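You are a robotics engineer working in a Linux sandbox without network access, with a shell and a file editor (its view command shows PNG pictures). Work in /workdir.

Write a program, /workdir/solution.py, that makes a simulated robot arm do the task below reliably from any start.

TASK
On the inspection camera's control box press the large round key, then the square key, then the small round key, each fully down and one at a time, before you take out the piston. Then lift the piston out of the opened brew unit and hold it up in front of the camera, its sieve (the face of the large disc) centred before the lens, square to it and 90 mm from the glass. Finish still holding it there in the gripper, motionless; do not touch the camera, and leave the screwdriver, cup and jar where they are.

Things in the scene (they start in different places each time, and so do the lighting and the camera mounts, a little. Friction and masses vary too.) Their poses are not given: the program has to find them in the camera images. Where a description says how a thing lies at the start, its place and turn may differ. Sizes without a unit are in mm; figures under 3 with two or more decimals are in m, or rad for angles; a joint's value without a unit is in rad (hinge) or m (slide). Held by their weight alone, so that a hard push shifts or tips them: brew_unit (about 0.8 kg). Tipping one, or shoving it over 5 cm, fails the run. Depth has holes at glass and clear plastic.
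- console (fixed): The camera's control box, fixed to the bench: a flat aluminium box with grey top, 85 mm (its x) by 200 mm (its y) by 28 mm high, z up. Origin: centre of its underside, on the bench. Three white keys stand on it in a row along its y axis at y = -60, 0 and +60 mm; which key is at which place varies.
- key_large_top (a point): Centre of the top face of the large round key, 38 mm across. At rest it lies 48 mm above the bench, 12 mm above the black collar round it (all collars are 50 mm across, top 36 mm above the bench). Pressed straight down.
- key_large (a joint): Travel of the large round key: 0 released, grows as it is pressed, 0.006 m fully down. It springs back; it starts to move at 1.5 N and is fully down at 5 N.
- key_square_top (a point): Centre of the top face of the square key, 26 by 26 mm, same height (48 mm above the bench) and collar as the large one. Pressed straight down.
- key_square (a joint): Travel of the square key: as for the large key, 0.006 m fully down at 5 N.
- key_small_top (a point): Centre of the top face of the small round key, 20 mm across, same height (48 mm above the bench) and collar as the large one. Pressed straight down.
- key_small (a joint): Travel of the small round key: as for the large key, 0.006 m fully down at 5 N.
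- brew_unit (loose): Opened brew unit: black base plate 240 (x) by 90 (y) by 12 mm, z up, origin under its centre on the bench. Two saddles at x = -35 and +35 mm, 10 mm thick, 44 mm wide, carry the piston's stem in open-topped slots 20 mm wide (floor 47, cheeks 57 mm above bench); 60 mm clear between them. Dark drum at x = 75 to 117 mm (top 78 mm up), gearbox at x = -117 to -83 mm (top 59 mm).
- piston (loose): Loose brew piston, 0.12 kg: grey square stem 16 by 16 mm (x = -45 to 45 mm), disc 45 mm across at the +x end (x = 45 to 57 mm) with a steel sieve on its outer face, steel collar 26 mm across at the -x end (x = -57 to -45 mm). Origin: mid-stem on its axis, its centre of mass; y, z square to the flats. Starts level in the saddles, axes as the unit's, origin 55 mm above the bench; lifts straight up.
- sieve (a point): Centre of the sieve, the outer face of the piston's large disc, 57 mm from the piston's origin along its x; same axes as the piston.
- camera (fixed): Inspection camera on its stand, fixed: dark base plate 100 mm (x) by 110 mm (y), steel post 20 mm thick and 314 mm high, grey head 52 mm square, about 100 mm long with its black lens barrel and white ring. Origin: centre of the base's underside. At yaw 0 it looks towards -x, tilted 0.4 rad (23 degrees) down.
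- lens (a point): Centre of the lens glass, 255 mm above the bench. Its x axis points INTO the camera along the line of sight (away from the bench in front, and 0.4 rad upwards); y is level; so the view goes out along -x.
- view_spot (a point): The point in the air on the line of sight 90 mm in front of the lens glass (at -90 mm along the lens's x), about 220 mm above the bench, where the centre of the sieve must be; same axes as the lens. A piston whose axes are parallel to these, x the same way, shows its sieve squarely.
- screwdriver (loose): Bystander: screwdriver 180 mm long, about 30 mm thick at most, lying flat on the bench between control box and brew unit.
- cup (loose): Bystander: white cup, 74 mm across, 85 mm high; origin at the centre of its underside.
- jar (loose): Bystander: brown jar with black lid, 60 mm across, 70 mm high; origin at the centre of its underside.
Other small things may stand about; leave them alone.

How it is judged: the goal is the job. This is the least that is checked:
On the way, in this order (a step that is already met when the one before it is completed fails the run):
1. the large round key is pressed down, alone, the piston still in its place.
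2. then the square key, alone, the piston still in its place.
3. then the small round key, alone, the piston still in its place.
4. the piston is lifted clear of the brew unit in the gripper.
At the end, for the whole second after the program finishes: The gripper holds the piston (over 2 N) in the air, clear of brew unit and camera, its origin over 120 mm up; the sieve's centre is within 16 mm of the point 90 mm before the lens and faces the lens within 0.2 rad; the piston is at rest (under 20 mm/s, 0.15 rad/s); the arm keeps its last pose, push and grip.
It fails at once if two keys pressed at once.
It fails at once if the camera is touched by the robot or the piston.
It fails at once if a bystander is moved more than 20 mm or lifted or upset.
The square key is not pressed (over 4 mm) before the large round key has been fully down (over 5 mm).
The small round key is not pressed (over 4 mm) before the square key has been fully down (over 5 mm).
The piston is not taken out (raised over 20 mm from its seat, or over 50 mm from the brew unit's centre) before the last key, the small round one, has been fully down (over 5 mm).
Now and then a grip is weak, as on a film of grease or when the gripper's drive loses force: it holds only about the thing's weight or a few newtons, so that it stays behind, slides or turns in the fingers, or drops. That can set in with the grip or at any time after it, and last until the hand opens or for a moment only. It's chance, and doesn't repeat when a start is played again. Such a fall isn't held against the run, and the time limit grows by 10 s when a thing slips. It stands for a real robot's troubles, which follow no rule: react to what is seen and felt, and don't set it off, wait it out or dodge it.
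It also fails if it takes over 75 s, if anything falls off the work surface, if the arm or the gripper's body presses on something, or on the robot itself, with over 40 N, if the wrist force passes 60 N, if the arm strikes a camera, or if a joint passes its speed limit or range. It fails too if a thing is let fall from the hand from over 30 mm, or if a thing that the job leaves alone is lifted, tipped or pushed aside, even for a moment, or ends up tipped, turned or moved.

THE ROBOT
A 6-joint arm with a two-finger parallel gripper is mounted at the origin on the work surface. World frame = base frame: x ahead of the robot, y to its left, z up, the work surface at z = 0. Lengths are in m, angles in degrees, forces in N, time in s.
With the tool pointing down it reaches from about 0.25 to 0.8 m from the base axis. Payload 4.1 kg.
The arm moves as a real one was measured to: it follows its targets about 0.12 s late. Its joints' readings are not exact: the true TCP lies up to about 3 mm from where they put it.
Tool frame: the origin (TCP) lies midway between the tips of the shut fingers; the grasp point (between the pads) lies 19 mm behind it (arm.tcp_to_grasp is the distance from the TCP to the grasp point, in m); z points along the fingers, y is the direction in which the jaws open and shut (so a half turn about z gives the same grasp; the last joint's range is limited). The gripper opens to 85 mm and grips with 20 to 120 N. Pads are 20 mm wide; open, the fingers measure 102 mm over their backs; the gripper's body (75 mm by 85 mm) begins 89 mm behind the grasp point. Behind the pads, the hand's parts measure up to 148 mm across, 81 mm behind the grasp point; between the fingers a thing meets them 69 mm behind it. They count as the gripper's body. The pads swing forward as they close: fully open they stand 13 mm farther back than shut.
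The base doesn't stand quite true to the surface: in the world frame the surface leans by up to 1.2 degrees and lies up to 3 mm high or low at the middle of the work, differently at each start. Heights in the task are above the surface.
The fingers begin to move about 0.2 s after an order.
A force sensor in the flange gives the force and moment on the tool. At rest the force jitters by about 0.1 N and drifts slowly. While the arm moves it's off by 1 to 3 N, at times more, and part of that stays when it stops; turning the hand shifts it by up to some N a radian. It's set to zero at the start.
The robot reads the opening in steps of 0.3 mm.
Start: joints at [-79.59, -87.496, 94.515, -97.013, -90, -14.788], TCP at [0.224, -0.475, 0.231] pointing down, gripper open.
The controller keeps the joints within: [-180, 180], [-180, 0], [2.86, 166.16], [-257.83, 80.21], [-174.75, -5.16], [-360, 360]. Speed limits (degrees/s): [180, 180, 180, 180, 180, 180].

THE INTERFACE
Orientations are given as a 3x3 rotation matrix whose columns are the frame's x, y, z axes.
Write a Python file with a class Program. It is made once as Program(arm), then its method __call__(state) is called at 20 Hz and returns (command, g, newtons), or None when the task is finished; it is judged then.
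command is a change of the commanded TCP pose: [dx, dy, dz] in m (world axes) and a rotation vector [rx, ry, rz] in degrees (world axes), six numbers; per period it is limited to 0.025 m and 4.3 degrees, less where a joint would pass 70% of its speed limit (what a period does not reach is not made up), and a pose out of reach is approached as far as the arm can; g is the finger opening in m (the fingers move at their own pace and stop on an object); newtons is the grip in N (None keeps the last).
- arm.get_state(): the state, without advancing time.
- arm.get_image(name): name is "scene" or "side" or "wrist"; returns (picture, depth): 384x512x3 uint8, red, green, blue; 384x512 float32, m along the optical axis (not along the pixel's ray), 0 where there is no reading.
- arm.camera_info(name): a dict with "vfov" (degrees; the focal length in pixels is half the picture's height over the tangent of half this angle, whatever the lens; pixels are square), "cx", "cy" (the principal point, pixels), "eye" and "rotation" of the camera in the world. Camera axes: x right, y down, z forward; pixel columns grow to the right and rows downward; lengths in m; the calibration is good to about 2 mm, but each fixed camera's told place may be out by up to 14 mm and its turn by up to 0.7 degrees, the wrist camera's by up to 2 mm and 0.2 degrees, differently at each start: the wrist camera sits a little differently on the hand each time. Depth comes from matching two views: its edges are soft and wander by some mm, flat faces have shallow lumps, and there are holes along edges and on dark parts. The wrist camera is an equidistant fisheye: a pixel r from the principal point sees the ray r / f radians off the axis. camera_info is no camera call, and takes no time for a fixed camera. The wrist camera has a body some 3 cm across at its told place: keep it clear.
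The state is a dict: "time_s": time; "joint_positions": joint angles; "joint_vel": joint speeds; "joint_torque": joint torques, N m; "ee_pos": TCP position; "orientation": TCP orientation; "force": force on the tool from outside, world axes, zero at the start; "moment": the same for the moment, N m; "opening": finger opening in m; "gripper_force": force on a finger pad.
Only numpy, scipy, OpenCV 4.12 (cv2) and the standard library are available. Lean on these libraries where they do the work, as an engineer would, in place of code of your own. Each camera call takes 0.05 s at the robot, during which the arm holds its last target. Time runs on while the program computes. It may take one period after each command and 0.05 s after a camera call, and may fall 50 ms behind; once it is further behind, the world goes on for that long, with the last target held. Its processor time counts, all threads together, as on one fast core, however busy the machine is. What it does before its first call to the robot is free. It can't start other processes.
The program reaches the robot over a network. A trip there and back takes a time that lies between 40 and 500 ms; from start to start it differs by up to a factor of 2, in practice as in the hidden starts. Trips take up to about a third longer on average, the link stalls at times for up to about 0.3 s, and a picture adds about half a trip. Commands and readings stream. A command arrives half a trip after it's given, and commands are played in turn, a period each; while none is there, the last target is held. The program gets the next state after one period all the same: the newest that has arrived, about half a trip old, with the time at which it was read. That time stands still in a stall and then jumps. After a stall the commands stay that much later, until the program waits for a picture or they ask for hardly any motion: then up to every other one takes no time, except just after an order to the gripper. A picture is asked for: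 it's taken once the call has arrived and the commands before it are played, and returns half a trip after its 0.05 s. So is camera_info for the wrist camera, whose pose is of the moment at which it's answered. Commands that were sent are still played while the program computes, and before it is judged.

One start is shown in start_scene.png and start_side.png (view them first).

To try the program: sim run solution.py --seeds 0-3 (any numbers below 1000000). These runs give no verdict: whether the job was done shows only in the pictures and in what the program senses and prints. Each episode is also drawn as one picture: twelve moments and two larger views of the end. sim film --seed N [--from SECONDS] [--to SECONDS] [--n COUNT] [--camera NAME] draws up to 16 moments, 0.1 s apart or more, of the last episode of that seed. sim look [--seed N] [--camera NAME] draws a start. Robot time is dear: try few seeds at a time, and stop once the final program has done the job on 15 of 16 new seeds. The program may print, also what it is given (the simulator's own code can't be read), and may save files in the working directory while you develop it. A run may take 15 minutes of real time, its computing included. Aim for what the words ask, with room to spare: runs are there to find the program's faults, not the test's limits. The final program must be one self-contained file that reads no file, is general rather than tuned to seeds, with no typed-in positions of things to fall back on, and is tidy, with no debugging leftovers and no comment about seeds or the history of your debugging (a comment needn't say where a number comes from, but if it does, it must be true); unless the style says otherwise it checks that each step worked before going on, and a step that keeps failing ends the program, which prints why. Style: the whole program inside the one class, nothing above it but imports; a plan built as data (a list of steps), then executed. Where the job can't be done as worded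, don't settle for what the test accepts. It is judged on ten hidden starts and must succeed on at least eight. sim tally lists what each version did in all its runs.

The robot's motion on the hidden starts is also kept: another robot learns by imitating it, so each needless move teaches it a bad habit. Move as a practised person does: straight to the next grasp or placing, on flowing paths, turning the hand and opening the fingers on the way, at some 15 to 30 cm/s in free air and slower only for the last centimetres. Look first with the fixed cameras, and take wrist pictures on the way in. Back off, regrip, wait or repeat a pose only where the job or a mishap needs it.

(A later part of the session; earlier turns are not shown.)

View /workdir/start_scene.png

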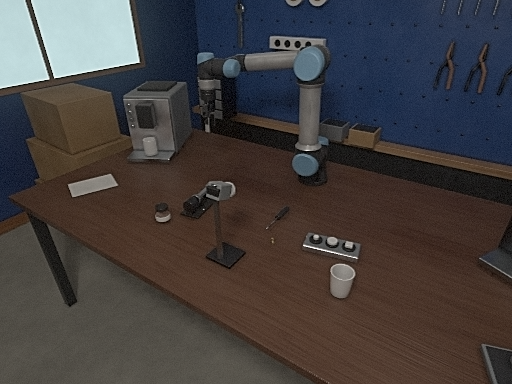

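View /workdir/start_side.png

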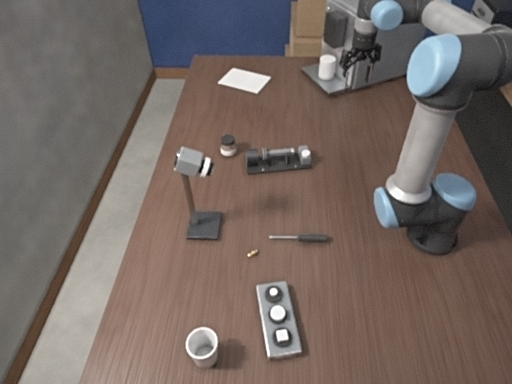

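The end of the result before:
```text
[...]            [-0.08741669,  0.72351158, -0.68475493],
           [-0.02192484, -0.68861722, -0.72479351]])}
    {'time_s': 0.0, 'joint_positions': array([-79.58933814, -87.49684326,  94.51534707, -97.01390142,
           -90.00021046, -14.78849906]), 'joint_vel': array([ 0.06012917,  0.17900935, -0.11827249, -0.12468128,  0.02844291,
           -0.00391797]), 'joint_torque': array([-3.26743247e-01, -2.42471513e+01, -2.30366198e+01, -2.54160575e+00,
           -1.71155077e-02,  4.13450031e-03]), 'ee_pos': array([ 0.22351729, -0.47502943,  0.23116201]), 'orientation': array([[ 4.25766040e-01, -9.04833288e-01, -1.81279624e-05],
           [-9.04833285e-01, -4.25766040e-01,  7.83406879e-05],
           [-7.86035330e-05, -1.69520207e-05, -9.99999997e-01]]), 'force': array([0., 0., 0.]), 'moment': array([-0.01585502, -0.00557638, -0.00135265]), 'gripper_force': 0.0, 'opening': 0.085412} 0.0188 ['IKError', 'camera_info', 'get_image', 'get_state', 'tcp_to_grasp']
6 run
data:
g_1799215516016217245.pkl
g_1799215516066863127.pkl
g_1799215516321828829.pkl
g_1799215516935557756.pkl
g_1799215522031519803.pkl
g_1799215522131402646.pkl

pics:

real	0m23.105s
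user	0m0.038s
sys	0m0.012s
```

```bash
cd /workdir; cat > view0.py <<'E'
import pickle,glob,cv2,numpy as np
fs=sorted(glob.glob('data/g_*.pkl'))
D=[pickle.load(open(f,'rb')) for f in fs]
for n in ('side','scene'):
    ims=[d[n][0][0][...,::-1] for d in D]
    cv2.imwrite(f'pics/all_{n}.png',np.vstack([np.hstack(ims[:3]),np.hstack(ims[3:])]))
def cloud(d,n):
    (im,z),c=d[n]
    f=192/np.tan(np.radians(c['vfov'])/2)
    v,u=np.mgrid[:384,:512]
    P=np.stack([(u-c['cx'])/f*z,(v-c['cy'])/f*z,z],-1)@c['rotation'].T+c['eye']
    return P,z>0
rows=[]
for d in D[:2]:
    r=[]
    for n in ('side','scene'):
        P,ok=cloud(d,n)
        h=cv2.applyColorMap(np.clip((P[...,2]+0.02)/0.14*255,0,255).astype(np.uint8),cv2.COLORMAP_TURBO);h[~ok]=0
        r.append(cv2.resize(h,None,fx=2,fy=2,interpolation=0))
    rows.append(np.hstack(r))
cv2.imwrite('pics/h.png',np.vstack(rows))
cv2.imwrite('pics/w.png',np.hstack([D[0]['wrist'][0][0][...,::-1],cv2.applyColorMap(np.clip(D[0]['wrist'][0][1]*400,0,255).astype(np.uint8),cv2.COLORMAP_TURBO)]))
E
python3 view0.py
```

View /workdir/pics/all_side.png

View /workdir/pics/h.png

View /workdir/pics/w.png

View /workdir/pics/all_scene.png

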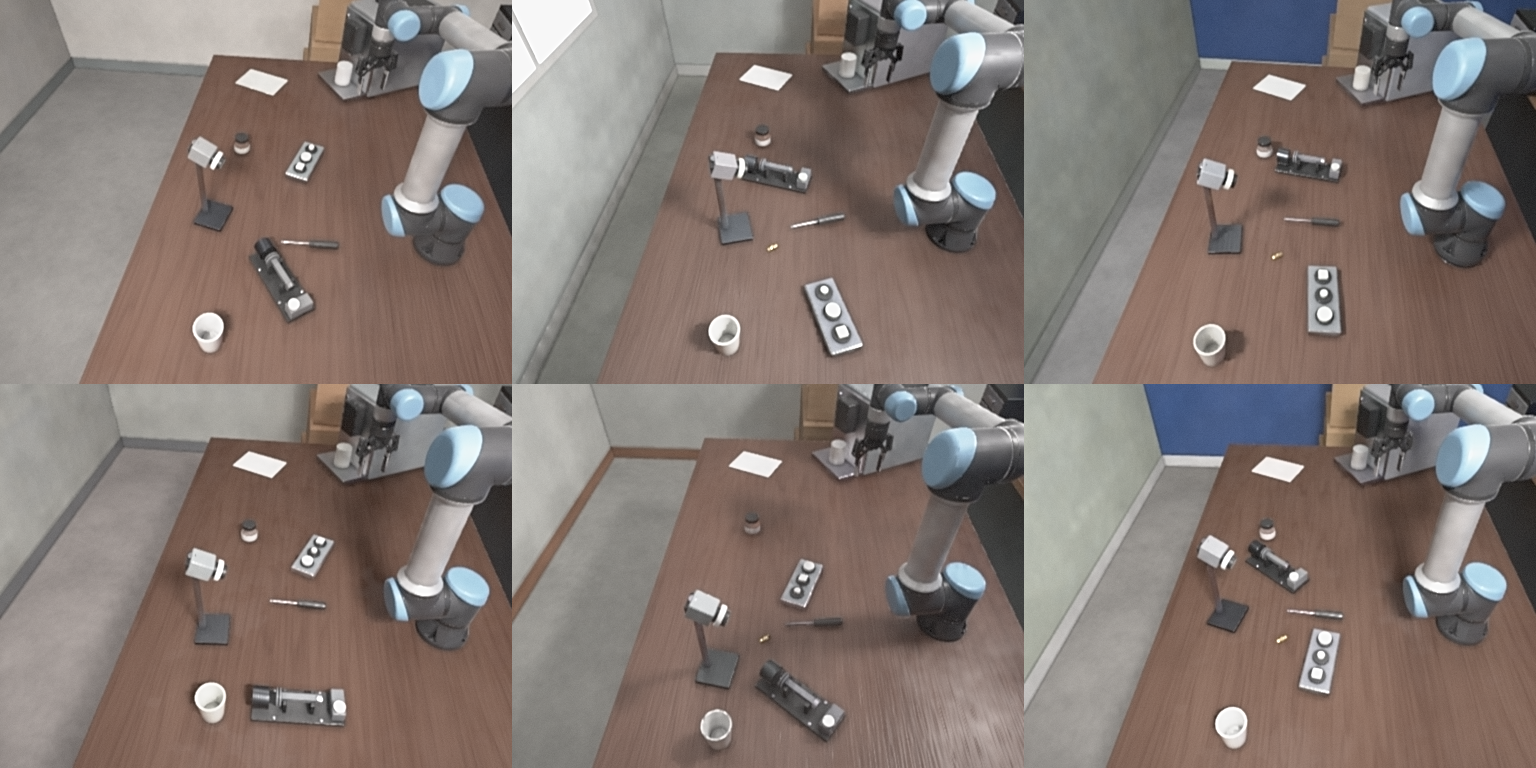

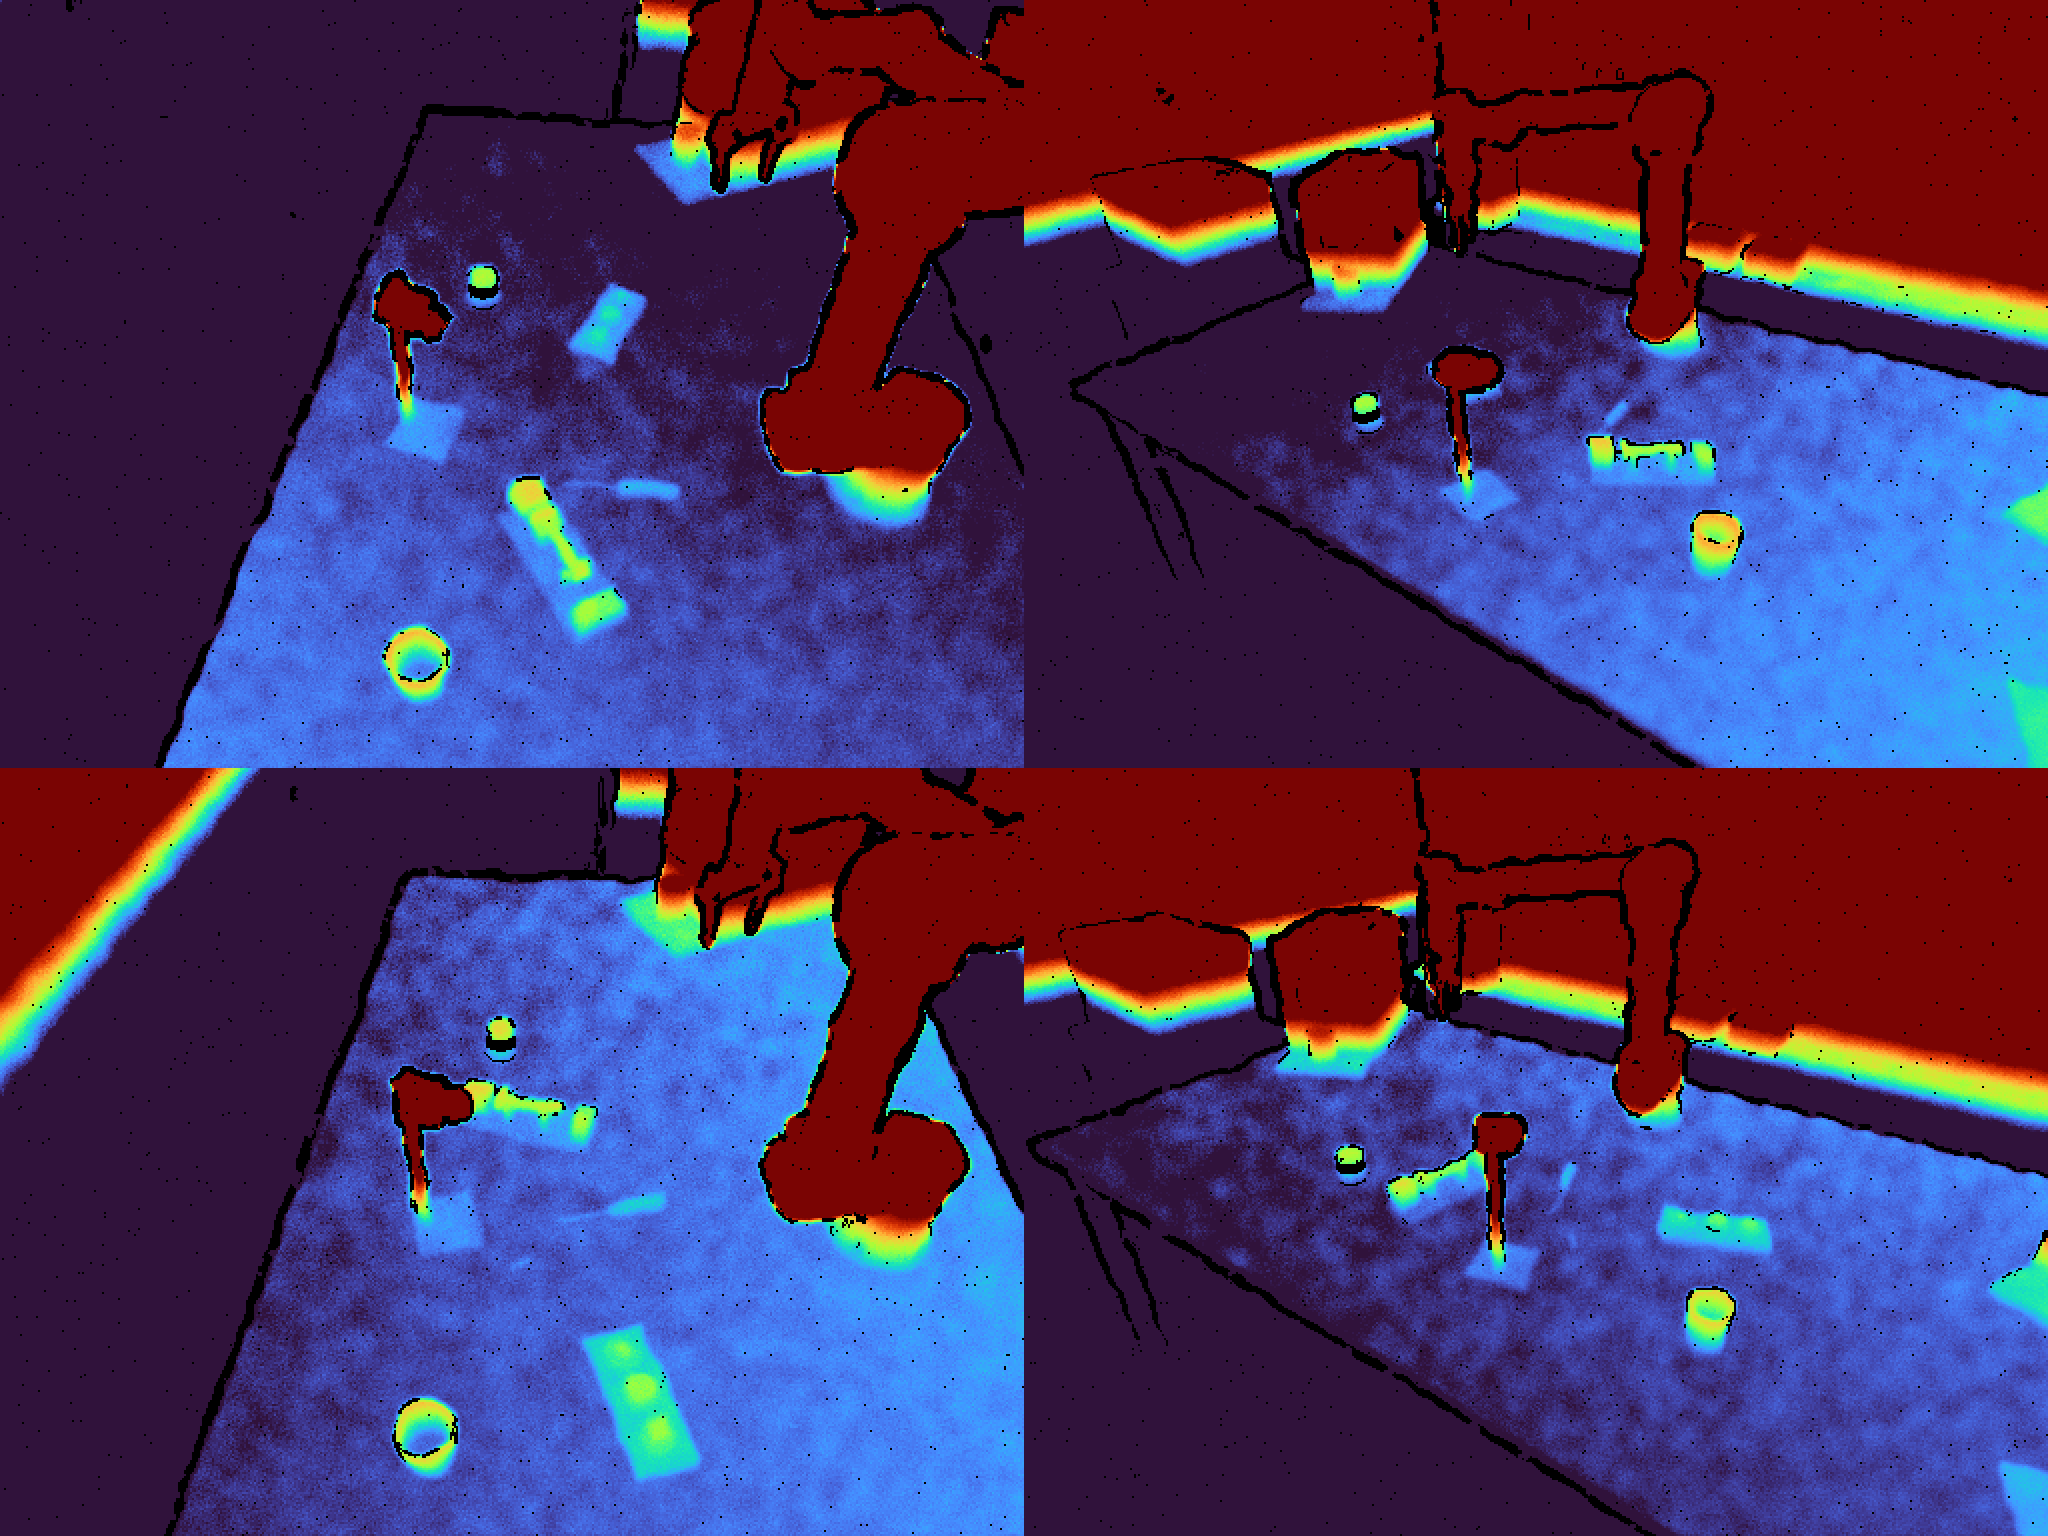

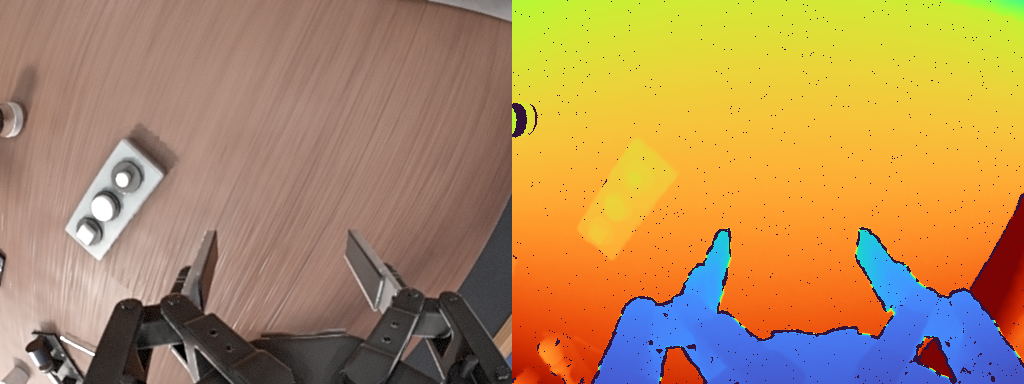

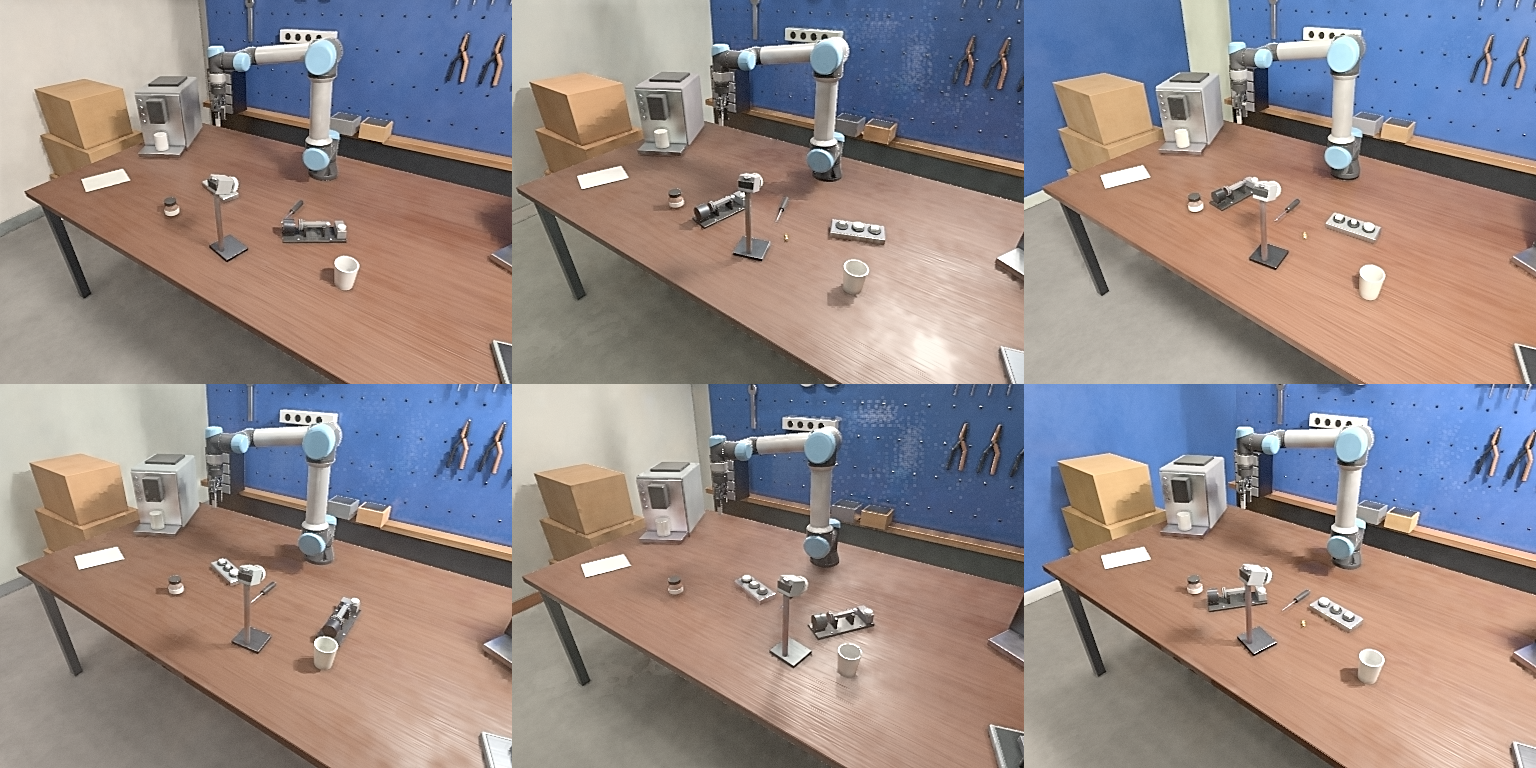

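```bash
cd /workdir; sim look --seed 6 --camera foo; sim look --seed 6; ls -R run pics | head -30; cat > lib0.py <<'E'
import pickle,glob,cv2,numpy as np
def cloud(v,fish=False):
    (im,z),c=v
    f=192/np.tan(np.radians(c['vfov'])/2)
    vv,u=np.mgrid[:384,:512]
    x,y=(u-c['cx'])/f,(vv-c['cy'])/f
    if fish:
        r=np.hypot(x,y)+1e-9; k=np.tan(r)/r; x,y=x*k,y*k
    return np.stack([x*z,y*z,z],-1)@c['rotation'].T+c['eye'],z>0
def plane(P,ok):
    m=ok&(P[...,0]>0.2)&(P[...,0]<0.8)&(abs(P[...,1])<0.5)&(abs(P[...,2])<0.04)
    Q=P[m];A=np.c_[Q[:,:2],np.ones(len(Q))];k=np.ones(len(Q),bool)
    for t in (0.012,0.007,0.005,0.005):
        c=np.linalg.lstsq(A[k],Q[k,2],rcond=None)[0];r=Q[:,2]-A@c;k=abs(r)<t
    return c,r[k].std()
E
cat > v1.py <<'E'
from lib0 import *
D=[pickle.load(open(f,'rb')) for f in sorted(glob.glob('data/g_*.pkl'))]
out=[];crops=[]
for d in D:
    M=np.zeros((300,240),np.float32)-0.02
    for n in ('side','scene','wrist'):
        P,ok=cloud(d[n],n=='wrist');c,s=plane(P,ok);print(n,np.degrees(c[:2]).round(2),round(c@[.5,0,1],4),round(s,4),end=' | ')
        if n=='wrist':continue
        Q=P[ok];h=Q[:,2]-Q[:,:2]@c[:2]-c[2]
        i=((Q[:,1]+.6)/.004).astype(int);j=((Q[:,0])/.004).astype(int);m=(i>=0)&(i<300)&(j>=0)&(j<240)&(h<.35)
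        np.maximum.at(M,(i[m],j[m]),h[m])
    print()
    out.append(cv2.resize(cv2.applyColorMap(np.clip((M[::-1]+.02)/.12*255,0,255).astype(np.uint8),cv2.COLORMAP_TURBO),None,fx=2,fy=2,interpolation=0))
    crops.append(cv2.resize(d['side'][0][0][120:320,140:280,::-1],None,fx=4,fy=4,interpolation=cv2.INTER_CUBIC))
cv2.imwrite('pics/top.png',np.vstack([np.hstack(out[:3]),np.hstack(out[3:])]))
cv2.imwrite('pics/crop.png',np.hstack(crops[:3]))
E
python3 v1.py
```

View /workdir/pics/top.png

View /workdir/pics/crop.png

```text
picture: /workdir/pics/look_2.png
pics:
all_scene.png
all_side.png
h.png
look_2.png
w.png
side [0.66 1.12] -0.0127 0.0023 | scene [0.29 1.37] -0.0106 0.0024 | wrist [0.19 0.62] -0.0012 0.0009 | 
side [-1.22 -0.14] -0.0054 0.0023 | scene [-0.78  0.3 ] -0.0109 0.0023 | wrist [-0.86 -0.16] 0.003 0.0009 | 
side [ 1.26 -0.33] 0.001 0.0023 | scene [1.26 0.07] -0.0105 0.0023 | wrist [1.28 0.3 ] 0.0002 0.001 | 
side [-0.67  0.95] -0.0105 0.0022 | scene [-0.5   1.16] 0.0107 0.0023 | wrist [0.16 0.61] 0.0092 0.0009 | 
side [-1.05  0.16] -0.0057 0.0023 | scene [-0.91 -0.17] 0.0152 0.0023 | wrist [-0.58 -0.27] 0.0044 0.0009 | 
side [0.14 1.33] -0.0044 0.0023 | scene [-0.23  0.78] 0.0074 0.0023 | wrist [0.03 0.84] -0.0025 0.001 | 
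refused: cameras: scene, side, wrist
ls: cannot access 'run': No such file or directory
```

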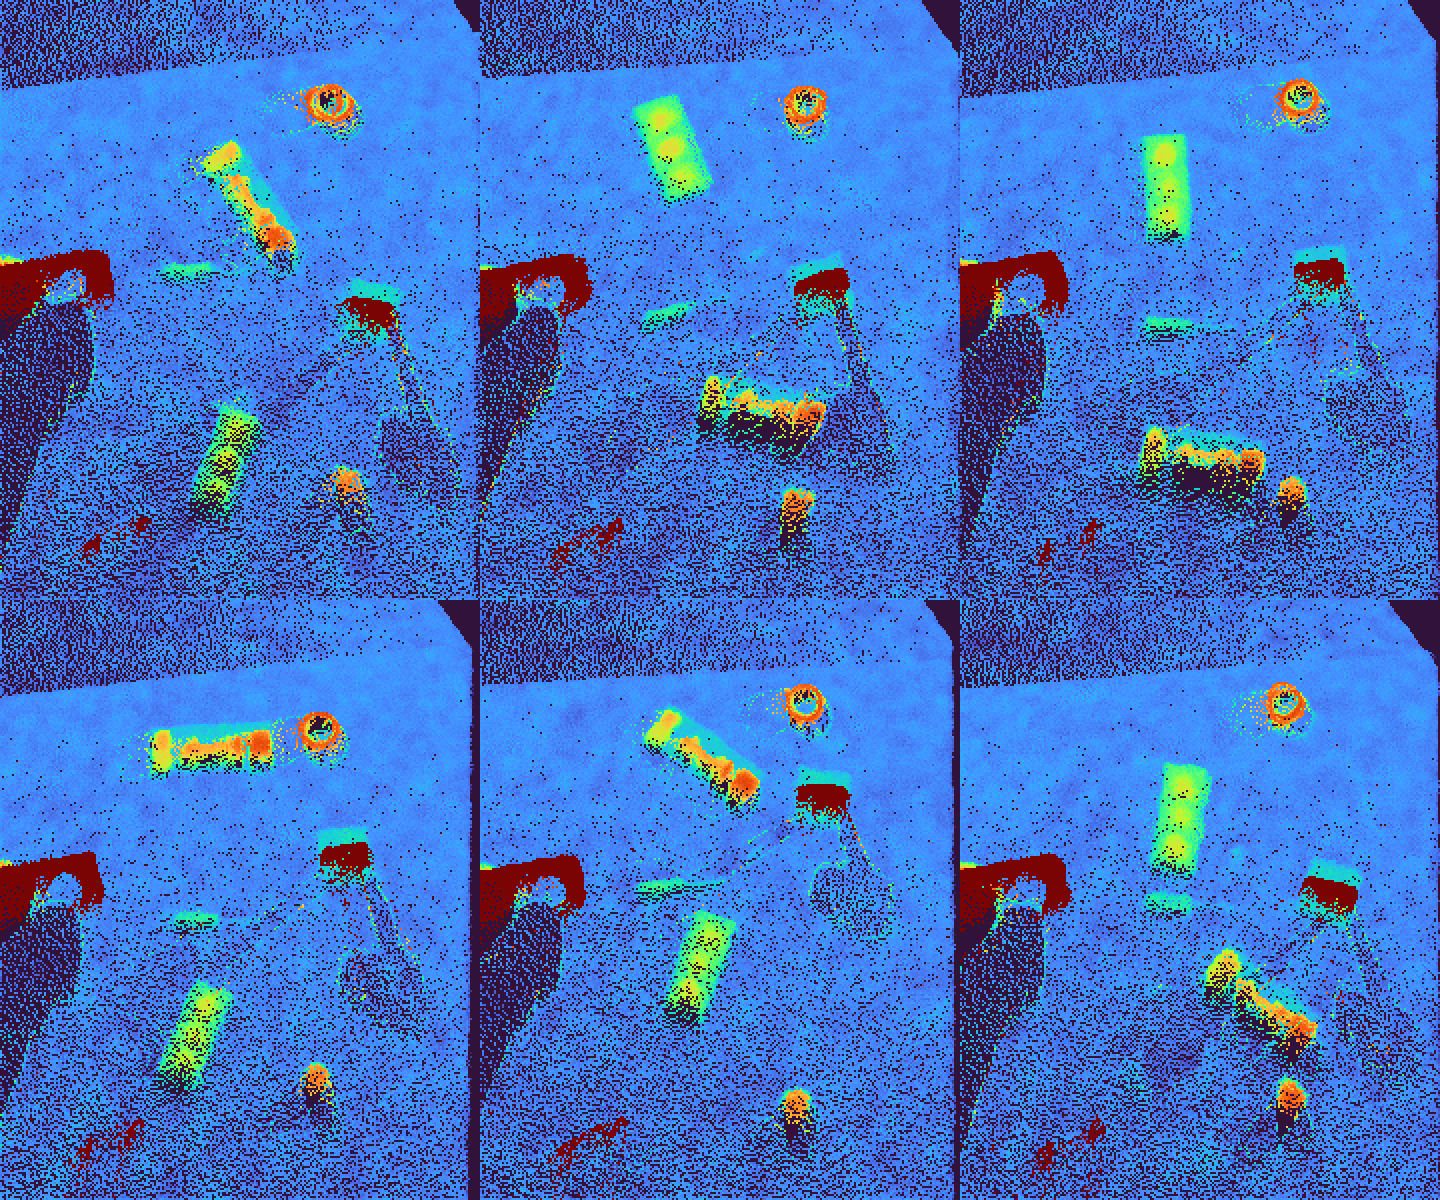

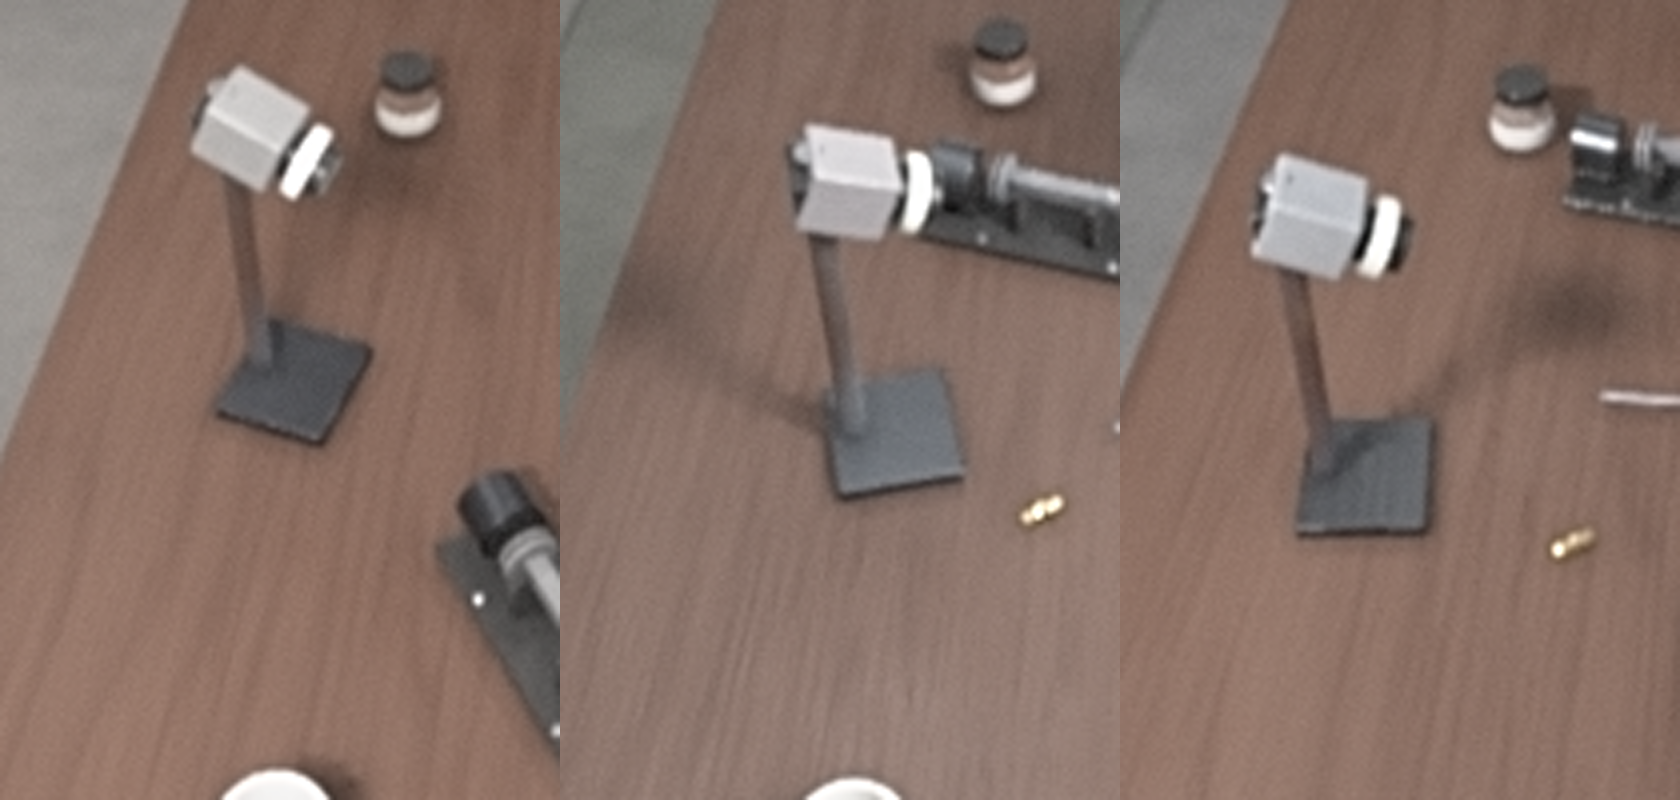

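```bash
cd /workdir; cat > core0.py <<'E'
import numpy as np, cv2, pickle, time
from scipy import fft
from scipy.optimize import least_squares
from scipy.spatial.transform import Rotation as Rot, Slerp
from scipy.interpolate import BSpline

class Core:
    DT=0.05
    PISTON=[("box",(0,0,0),(90,16,16)),("rod_x",(51,0,0),(12,45,45)),("rod_x",(-51,0,0),(12,26,26))]
    MODELS={
     "console":[("box",(0,0,4),(85,200,48))]+[("rod_z",(0,y,32),(50,50,8)) for y in (-60,0,60)]+[("rod_z",(0,y,42),(28,28,12)) for y in (-60,0,60)],
     "unit":[("box",(0,0,-4),(240,90,32)),("box",(-35,0,34),(10,44,46)),("box",(35,0,34),(10,44,46)),("rod_x",(96,0,48),(42,60,60)),("box",(-100,0,35),(34,70,48)),
        ("box",(0,0,55),(90,16,16)),("rod_x",(51,0,55),(12,45,45)),("rod_x",(-51,0,55),(12,26,26))],
     "stand":[("box",(0,0,-4),(100,110,32)),("rod_z",(30,0,157),(20,20,314)),("box",(-10,0,275),(100,52,52),0.4)],
    }
    CELL=0.006; GRID=(160,216); CORNER=np.array([0.06,-0.648])
    SLABS=((-0.008,0.006),(0.006,0.02),(0.02,0.04),(0.04,0.085),(0.22,0.33))
    def prep(self):
        self.yaws=np.radians(np.arange(0,360,10))
        self.templates={n:self.template(m) for n,m in self.MODELS.items()}
    @staticmethod
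    def distance(model,p):
        out=np.full(len(p),np.inf)
        for kind,c,size,*tilt in model:
            x,y,z=(p-np.multiply(c,1e-3)).T
            if tilt:
                co,si=np.cos(tilt[0]),np.sin(tilt[0]); x,z=co*x+si*z,co*z-si*x
            a,b,h=np.multiply(size,5e-4)
            if kind=="box": q=np.array([abs(x)-a,abs(y)-b,abs(z)-h])
            elif kind=="rod_x": q=np.array([abs(x)-a,np.hypot(y,z)-b])
            else: q=np.array([np.hypot(x,y)-a,abs(z)-h])
            out=np.minimum(out,np.sqrt((np.maximum(q,0)**2).sum(0))+np.minimum(q.max(0),0))
        return out
    def template(self,model):
        n=24; ax=np.arange(-n,n+1)*self.CELL; zs=np.arange(0.001,0.34,0.003)
        g=np.stack(np.meshgrid(ax,ax,zs,indexing='ij'),-1)
        solid=self.distance(model,g.reshape(-1,3)).reshape(g.shape[:3])<0
        foot=solid.any(-1); near=cv2.dilate(foot.astype(np.uint8),np.ones((7,7),np.uint8))>0
        open_=solid&~np.roll(solid,-1,-1)
        top=(solid*zs).max(-1)
        lay=[-1.0*foot]
        for lo,hi in self.SLABS[1:]:
            has=open_[...,(zs>=lo)&(zs<hi)].any(-1)
            lay.append(has*1.0-(near&(top<lo-0.003)))
        out=np.zeros((len(self.yaws),len(lay))+self.GRID,np.float32)
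        for i,yaw in enumerate(self.yaws):
            M=cv2.getRotationMatrix2D((n,n),np.degrees(yaw),1)
            for j,l in enumerate(lay): out[i,j,:2*n+1,:2*n+1]=cv2.warpAffine(l.astype(np.float32),M,(2*n+1,2*n+1))
        return np.conj(fft.rfft2(np.roll(out,(-n,-n),(2,3))))
    def search(self,pts):
        ij=np.round((pts[:,:2]-self.CORNER)/self.CELL).astype(int)
        ok=((ij>=0)&(ij<self.GRID)).all(1); ij,h=ij[ok],pts[ok,2]
        maps=np.zeros((len(self.SLABS),)+self.GRID,np.float32)
        for m,(lo,hi) in zip(maps,self.SLABS):
            k=ij[(h>=lo)&(h<hi)]; m[k[:,0],k[:,1]]=1
        F=fft.rfft2(maps); res={}
        for n,t in self.templates.items():
            s=fft.irfft2((t*F).sum(1),self.GRID)
            k,i,j=np.unravel_index(s.argmax(),s.shape)
            xy=self.CORNER+self.CELL*np.array([i,j])
            s2=s.max(0).copy(); s2[max(i-15,0):i+15,max(j-15,0):j+15]=0
            res[n]=(np.r_[xy,self.yaws[k]],s.max(),s2.max(),s[(k+18)%36].max())
        return res
    @staticmethod
    def pose(p=(0,0,0),rv=(0,0,0)):
        T=np.eye(4);T[:3,:3]=Rot.from_rotvec(rv).as_matrix();T[:3,3]=p;return T
    def flat(self,x,y,yaw,z=0): return self.pose((x,y,z),(0,0,yaw))
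    @staticmethod
    def into(T,p): return (p-T[:3,3])@T[:3,:3]
    @staticmethod
    def cloud(depth,c,fish):
        f=192/np.tan(np.radians(c['vfov'])/2)
        v,u=np.mgrid[:384,:512]
        x,y=(u-c['cx'])/f,(v-c['cy'])/f
        if fish:
            r=np.hypot(x,y)+1e-9; k=np.tan(r)/r; x,y=x*k,y*k
        return (np.stack([x*depth,y*depth,depth],-1)@c['rotation'].T+c['eye'])[depth>0]
    def bench(self,P):
        Q=P[::7];Q=Q[(Q[:,0]>0.15)&(Q[:,0]<0.85)&(abs(Q[:,1])<0.55)&(abs(Q[:,2])<0.04)]
        A=np.c_[Q[:,:2],np.ones(len(Q))];k=np.ones(len(Q),bool)
        for t in (0.012,0.007,0.005,0.004,0.004):
            c=np.linalg.lstsq(A[k],Q[k,2],rcond=None)[0];k=abs(Q[:,2]-A@c)<t
        return self.pose((0,0,c[2]),(c[1],-c[0],0))
    def fit(self,model,pts,x0,noise=0.002,n=1500):
        x=np.array(x0,float)
        pts=pts[np.hypot(*(pts[:,:2]-x[:2]).T)<0.16]
        pts=pts[::max(1,len(pts)//12000)]
        for reach in (0.02,0.008):
            p=pts[self.distance(model,self.into(self.flat(*x),pts))<reach];p=p[::max(1,len(p)//n)]
            def r(x):
                return np.minimum(self.distance(model,self.into(self.flat(*x),p)),p[:,2])
            s=least_squares(r,x,loss='cauchy',f_scale=noise,x_scale=[1,1,10],ftol=1e-3,max_nfev=15);x=s.x
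        return x,np.mean(abs(s.fun)<2*noise)
E
cat > v2.py <<'E'
from core0 import *
import glob
D=[pickle.load(open(f,'rb')) for f in sorted(glob.glob('data/g_*.pkl'))]
C=Core();C.prep()
np.set_printoptions(precision=4,suppress=True)
for d in D:
    t=time.process_time();L={}
    for n in ('side','scene'):
        P=C.cloud(d[n][0][1],d[n][1],False);L[n]=C.into(C.bench(P),P)
    r=C.search(np.vstack(list(L.values())));print('t',time.process_time()-t)
    for k,v in r.items():
        t=time.process_time()
        print(k,v[0],np.round(v[1:]),*[C.fit(C.MODELS[k],L[n],v[0],0.003)[0] for n in L],round(time.process_time()-t,3))
E
OMP_NUM_THREADS=1 python3 v2.py
```

```text
t 0.0857963810000002
console [ 0.456  -0.318   5.9341] [145.   0. 145.] [ 0.4527 -0.3214  5.9451] [ 0.4398 -0.3189  5.9113] 0.031
unit [0.498  0.204  2.0944] [38.  0. 33.] [0.5015 0.1981 2.1449] [0.4817 0.2051 2.1376] 0.067
stand [ 0.732  -0.024   2.7925] [132.   0. 124.] [ 0.7475 -0.0244  2.9518] [ 0.7282 -0.0212  2.8994] 0.029
t 0.08613737000000032
console [0.384  0.306  0.3491] [145.   0. 145.] [0.3777 0.302  0.3555] [0.3887 0.3058 0.3883] 0.042
unit [ 0.564  -0.21    6.1087] [63.  0. 24.] [ 0.5585 -0.2168  6.0445] [ 0.5687 -0.2113  6.0465] 0.043
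stand [0.672  0.024  3.4907] [228.   0. 221.] [0.6771 0.0225 3.4659] [0.6857 0.0263 3.4494] 0.026
t 0.09758637799999992
console [0.414 0.228 0.   ] [228.   0. 228.] [0.4143 0.2285 0.0562] [0.4117 0.2255 0.0661] 0.05
unit [ 0.492  -0.312   6.1087] [129.   0. 102.] [ 0.4862 -0.314   6.1115] [ 0.4898 -0.3146  6.0925] 0.048
stand [0.72   0.048  3.1416] [257.   0. 253.] [0.7276 0.0465 3.2835] [0.726  0.0433 3.2636] 0.033
t 0.09406652299999996
console [ 0.39   -0.264   2.7925] [199.   0. 199.] [ 0.3923 -0.2692  2.7601] [ 0.3842 -0.2651  2.7563] 0.038
unit [0.42  0.306 0.   ] [22.  0.  9.] [0.4232 0.3044 0.0445] [0.4168 0.3033 0.0488] 0.051
stand [0.684  0.09   3.1416] [244.   0. 224.] [0.6917 0.086  3.262 ] [0.6845 0.0823 3.2599] 0.035
t 0.093674869
console [ 0.438  -0.126   2.7925] [207.   0. 207.] [ 0.4405 -0.1284  2.8057] [ 0.4358 -0.1313  2.8139] 0.045
unit [0.444  0.288  5.5851] [86.  0. 81.] [0.4492 0.2858 5.6516] [0.4442 0.2835 5.6572] 0.051
stand [0.672  0.204  3.1416] [232.   0. 225.] [0.6833 0.2028 3.0339] [0.6776 0.2006 2.9853] 0.035
t 0.10091979200000001
console [0.444  0.168  6.1087] [180.   0. 180.] [0.4382 0.1689 6.1391] [0.442  0.1564 6.1112] 0.053
unit [ 0.606  -0.198   5.5851] [ -2.   0. -32.] [ 0.6011 -0.1992  5.5856] [ 0.6067 -0.2116  5.6203] 0.058
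stand [0.744  0.012  5.9341] [232.   0. 215.] [0.7399 0.0149 6.0574] [0.743  0.0072 5.9884] 0.033
```

```bash
cd /workdir; cat core0.py > survey.py; cat >> survey.py <<'E'

class Program(Core):
    def __init__(s,arm):
        s.prep(); s.arm=arm; s.gen=None; s.g=0.085; s.N=None; s.log=[]; s.shots={}
    def __call__(s,st):
        s.st=st
        if s.gen is None:
            s.p=st['ee_pos'].copy(); s.R=Rot.from_matrix(st['orientation']); s.gen=s.run()
        r=next(s.gen,None)
        s.log.append((st,s.p.copy(),s.tag))
        if r is None:
            pickle.dump((s.shots,s.log),open('data/s_%d.pkl'%time.time_ns(),'wb'))
        return r
    tag=''
    def to(s,p,R):
        d=np.r_[p-s.p,(R*s.R.inv()).as_rotvec(degrees=True)]; s.p,s.R=np.array(p),R
        return d,s.g,s.N
    def move(s,p,R,v=0.3):
        p0,R0=s.p.copy(),s.R; p=np.array(p,float)
        T=max(np.linalg.norm(p-p0)/v*1.6,(R*R0.inv()).magnitude()/1.0*1.6,0.4);n=int(T/0.05)+1
        for i in range(1,n+1):
            u=i/n;u=u*u*(3-2*u)
            yield s.to(p0+u*(p-p0),Rot.from_rotvec((R*R0.inv()).as_rotvec()*u)*R0)
    def wait(s,n):
        for _ in range(n): yield s.to(s.p,s.R)
    def shot(s,k,n='wrist'):
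        im=s.arm.get_image(n); st=s.arm.get_state(); c=s.arm.camera_info(n); s.shots[k]=(im,c,st)
        P=s.cloud(im[1],c,n=='wrist');B=s.bench(P);return B,s.into(B,P)
    def down(s,yaw,tilt=0): return Rot.from_euler('z',yaw)*Rot.from_euler('y',-tilt)*Rot.from_euler('x',np.pi)
    def run(s):
        _,a=s.shot('side','side');_,b=s.shot('scene','scene')
        r=s.search(np.vstack([a,b]))
        X={}
        for k,v in r.items():
            x=v[0].copy()
            if np.cos(x[2])<0: x[2]+=np.pi
            X[k]=s.fit(s.MODELS[k],a,x,0.003)[0];print(k,X[k])
        s.g=0
        c=X['console'];R=s.down(c[2])
        yield from s.move([c[0],c[1],0.16],R)
        s.tag='stop';s.shot('console0')
        yield from s.wait(6)
        B,P=s.shot('console');x,q=s.fit(s.MODELS['console'],P,c);print(x,q)
        top=(B@s.flat(*x)@[0,0,0.048,1])[:3];print('top',top)
        s.tag='go';yield from s.move(top+[0,0,0.007],R)
        yield from s.wait(5);f0=s.st['force'].copy();s.tag='press'
        while s.st['force'][2]-f0[2]<12 and s.p[2]>top[2]-0.014:
            yield s.to(s.p-[0,0,0.0003],R)
        yield from s.wait(6);s.tag='up'
        yield from s.move(top+[0,0,0.11],R);s.g=0.045
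        u=X['unit'];R=s.down(u[2])
        yield from s.move([0.38,(c[1]+u[1])/2,0.16],s.down(0))
        yield from s.move([u[0],u[1],0.16],R)
        yield from s.wait(5)
        B,P=s.shot('unit');x,q=s.fit(s.MODELS['unit'],P,u);print(x,q);U=B@s.flat(*x)
        k=X['stand'];S=s.flat(*k)
        for i,(p,yaw,tilt) in enumerate([((-0.2,0,0.22),0,0.4),((-0.17,0,0.28),0,0.9),((-0.17,0,0.20),0,1.3),((-0.15,0.15,0.26),-0.7,0.9),((-0.15,-0.15,0.26),0.7,0.9),((-0.2,0,0.22),0,0.4)]):
            if i==0: yield from s.move((S@[-0.28,0,0.2,1])[:3],s.down(k[2]))
            yield from s.move((S@np.r_[p,1])[:3],s.down(k[2]+yaw,tilt))
            yield from s.wait(6);s.shot('stand%d'%i)
        yield from s.move((S@[-0.28,0,0.2,1])[:3],s.down(k[2]))
        R=Rot.from_matrix(U[:3,:3])*s.down(0)
        yield from s.move((U@[0,0,0.13,1])[:3],R);yield from s.wait(5);s.shot('unit2')
        yield from s.move((U@[0,0,0.036,1])[:3],R,0.12);yield from s.wait(4);s.shot('unit3')
        s.tag='grip';s.g=0;s.N=60;yield from s.wait(20);s.shot('grip')
        s.tag='lift';yield from s.move((U@[0,0,0.14,1])[:3],R,0.2);yield from s.wait(4);s.shot('lift')
        yield from s.move((S@[-0.25,0,0.17,1])[:3],s.down(k[2],0.4));yield from s.wait(5);s.shot('pre')
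        yield from s.move((S@[-0.19,0,0.18,1])[:3],s.down(k[2],0.4));yield from s.wait(5);s.shot('end');s.shot('endside','side');s.shot('endscene','scene')
E
sim run survey.py --seeds 2; ls pics data
```

```text
seed 2: ran (33.91 s, 0.33 s of it while the program computed)
  peaks (forces smoothed over 0.04 s; joint_speed as a share of its limit): {'wrist_N': 28.89, 'joint_speed': 0.7}
  printed:
    console [ 0.45267407 -0.32137948  5.94508925]
    unit [0.50132607 0.19867175 5.29537114]
    stand [ 0.75062161 -0.025656    6.08769488]
    [ 0.43030465 -0.33059032  5.97677934] 0.966542750929368
    top [ 0.43005612 -0.33112152  0.04340903]
    [0.48289171 0.19133084 5.32379173] 0.9344322344322344
seed 2 drawn, picture: /workdir/pics/film_7_2.png
1 run
data:
g_1799215516016217245.pkl
g_1799215516066863127.pkl
g_1799215516321828829.pkl
g_1799215516935557756.pkl
g_1799215522031519803.pkl
g_1799215522131402646.pkl
s_1799215871025078343.pkl

pics:
all_scene.png
all_side.png
crop.png
film_7_2.png
h.png
look_2.png
top.png
w.png
```

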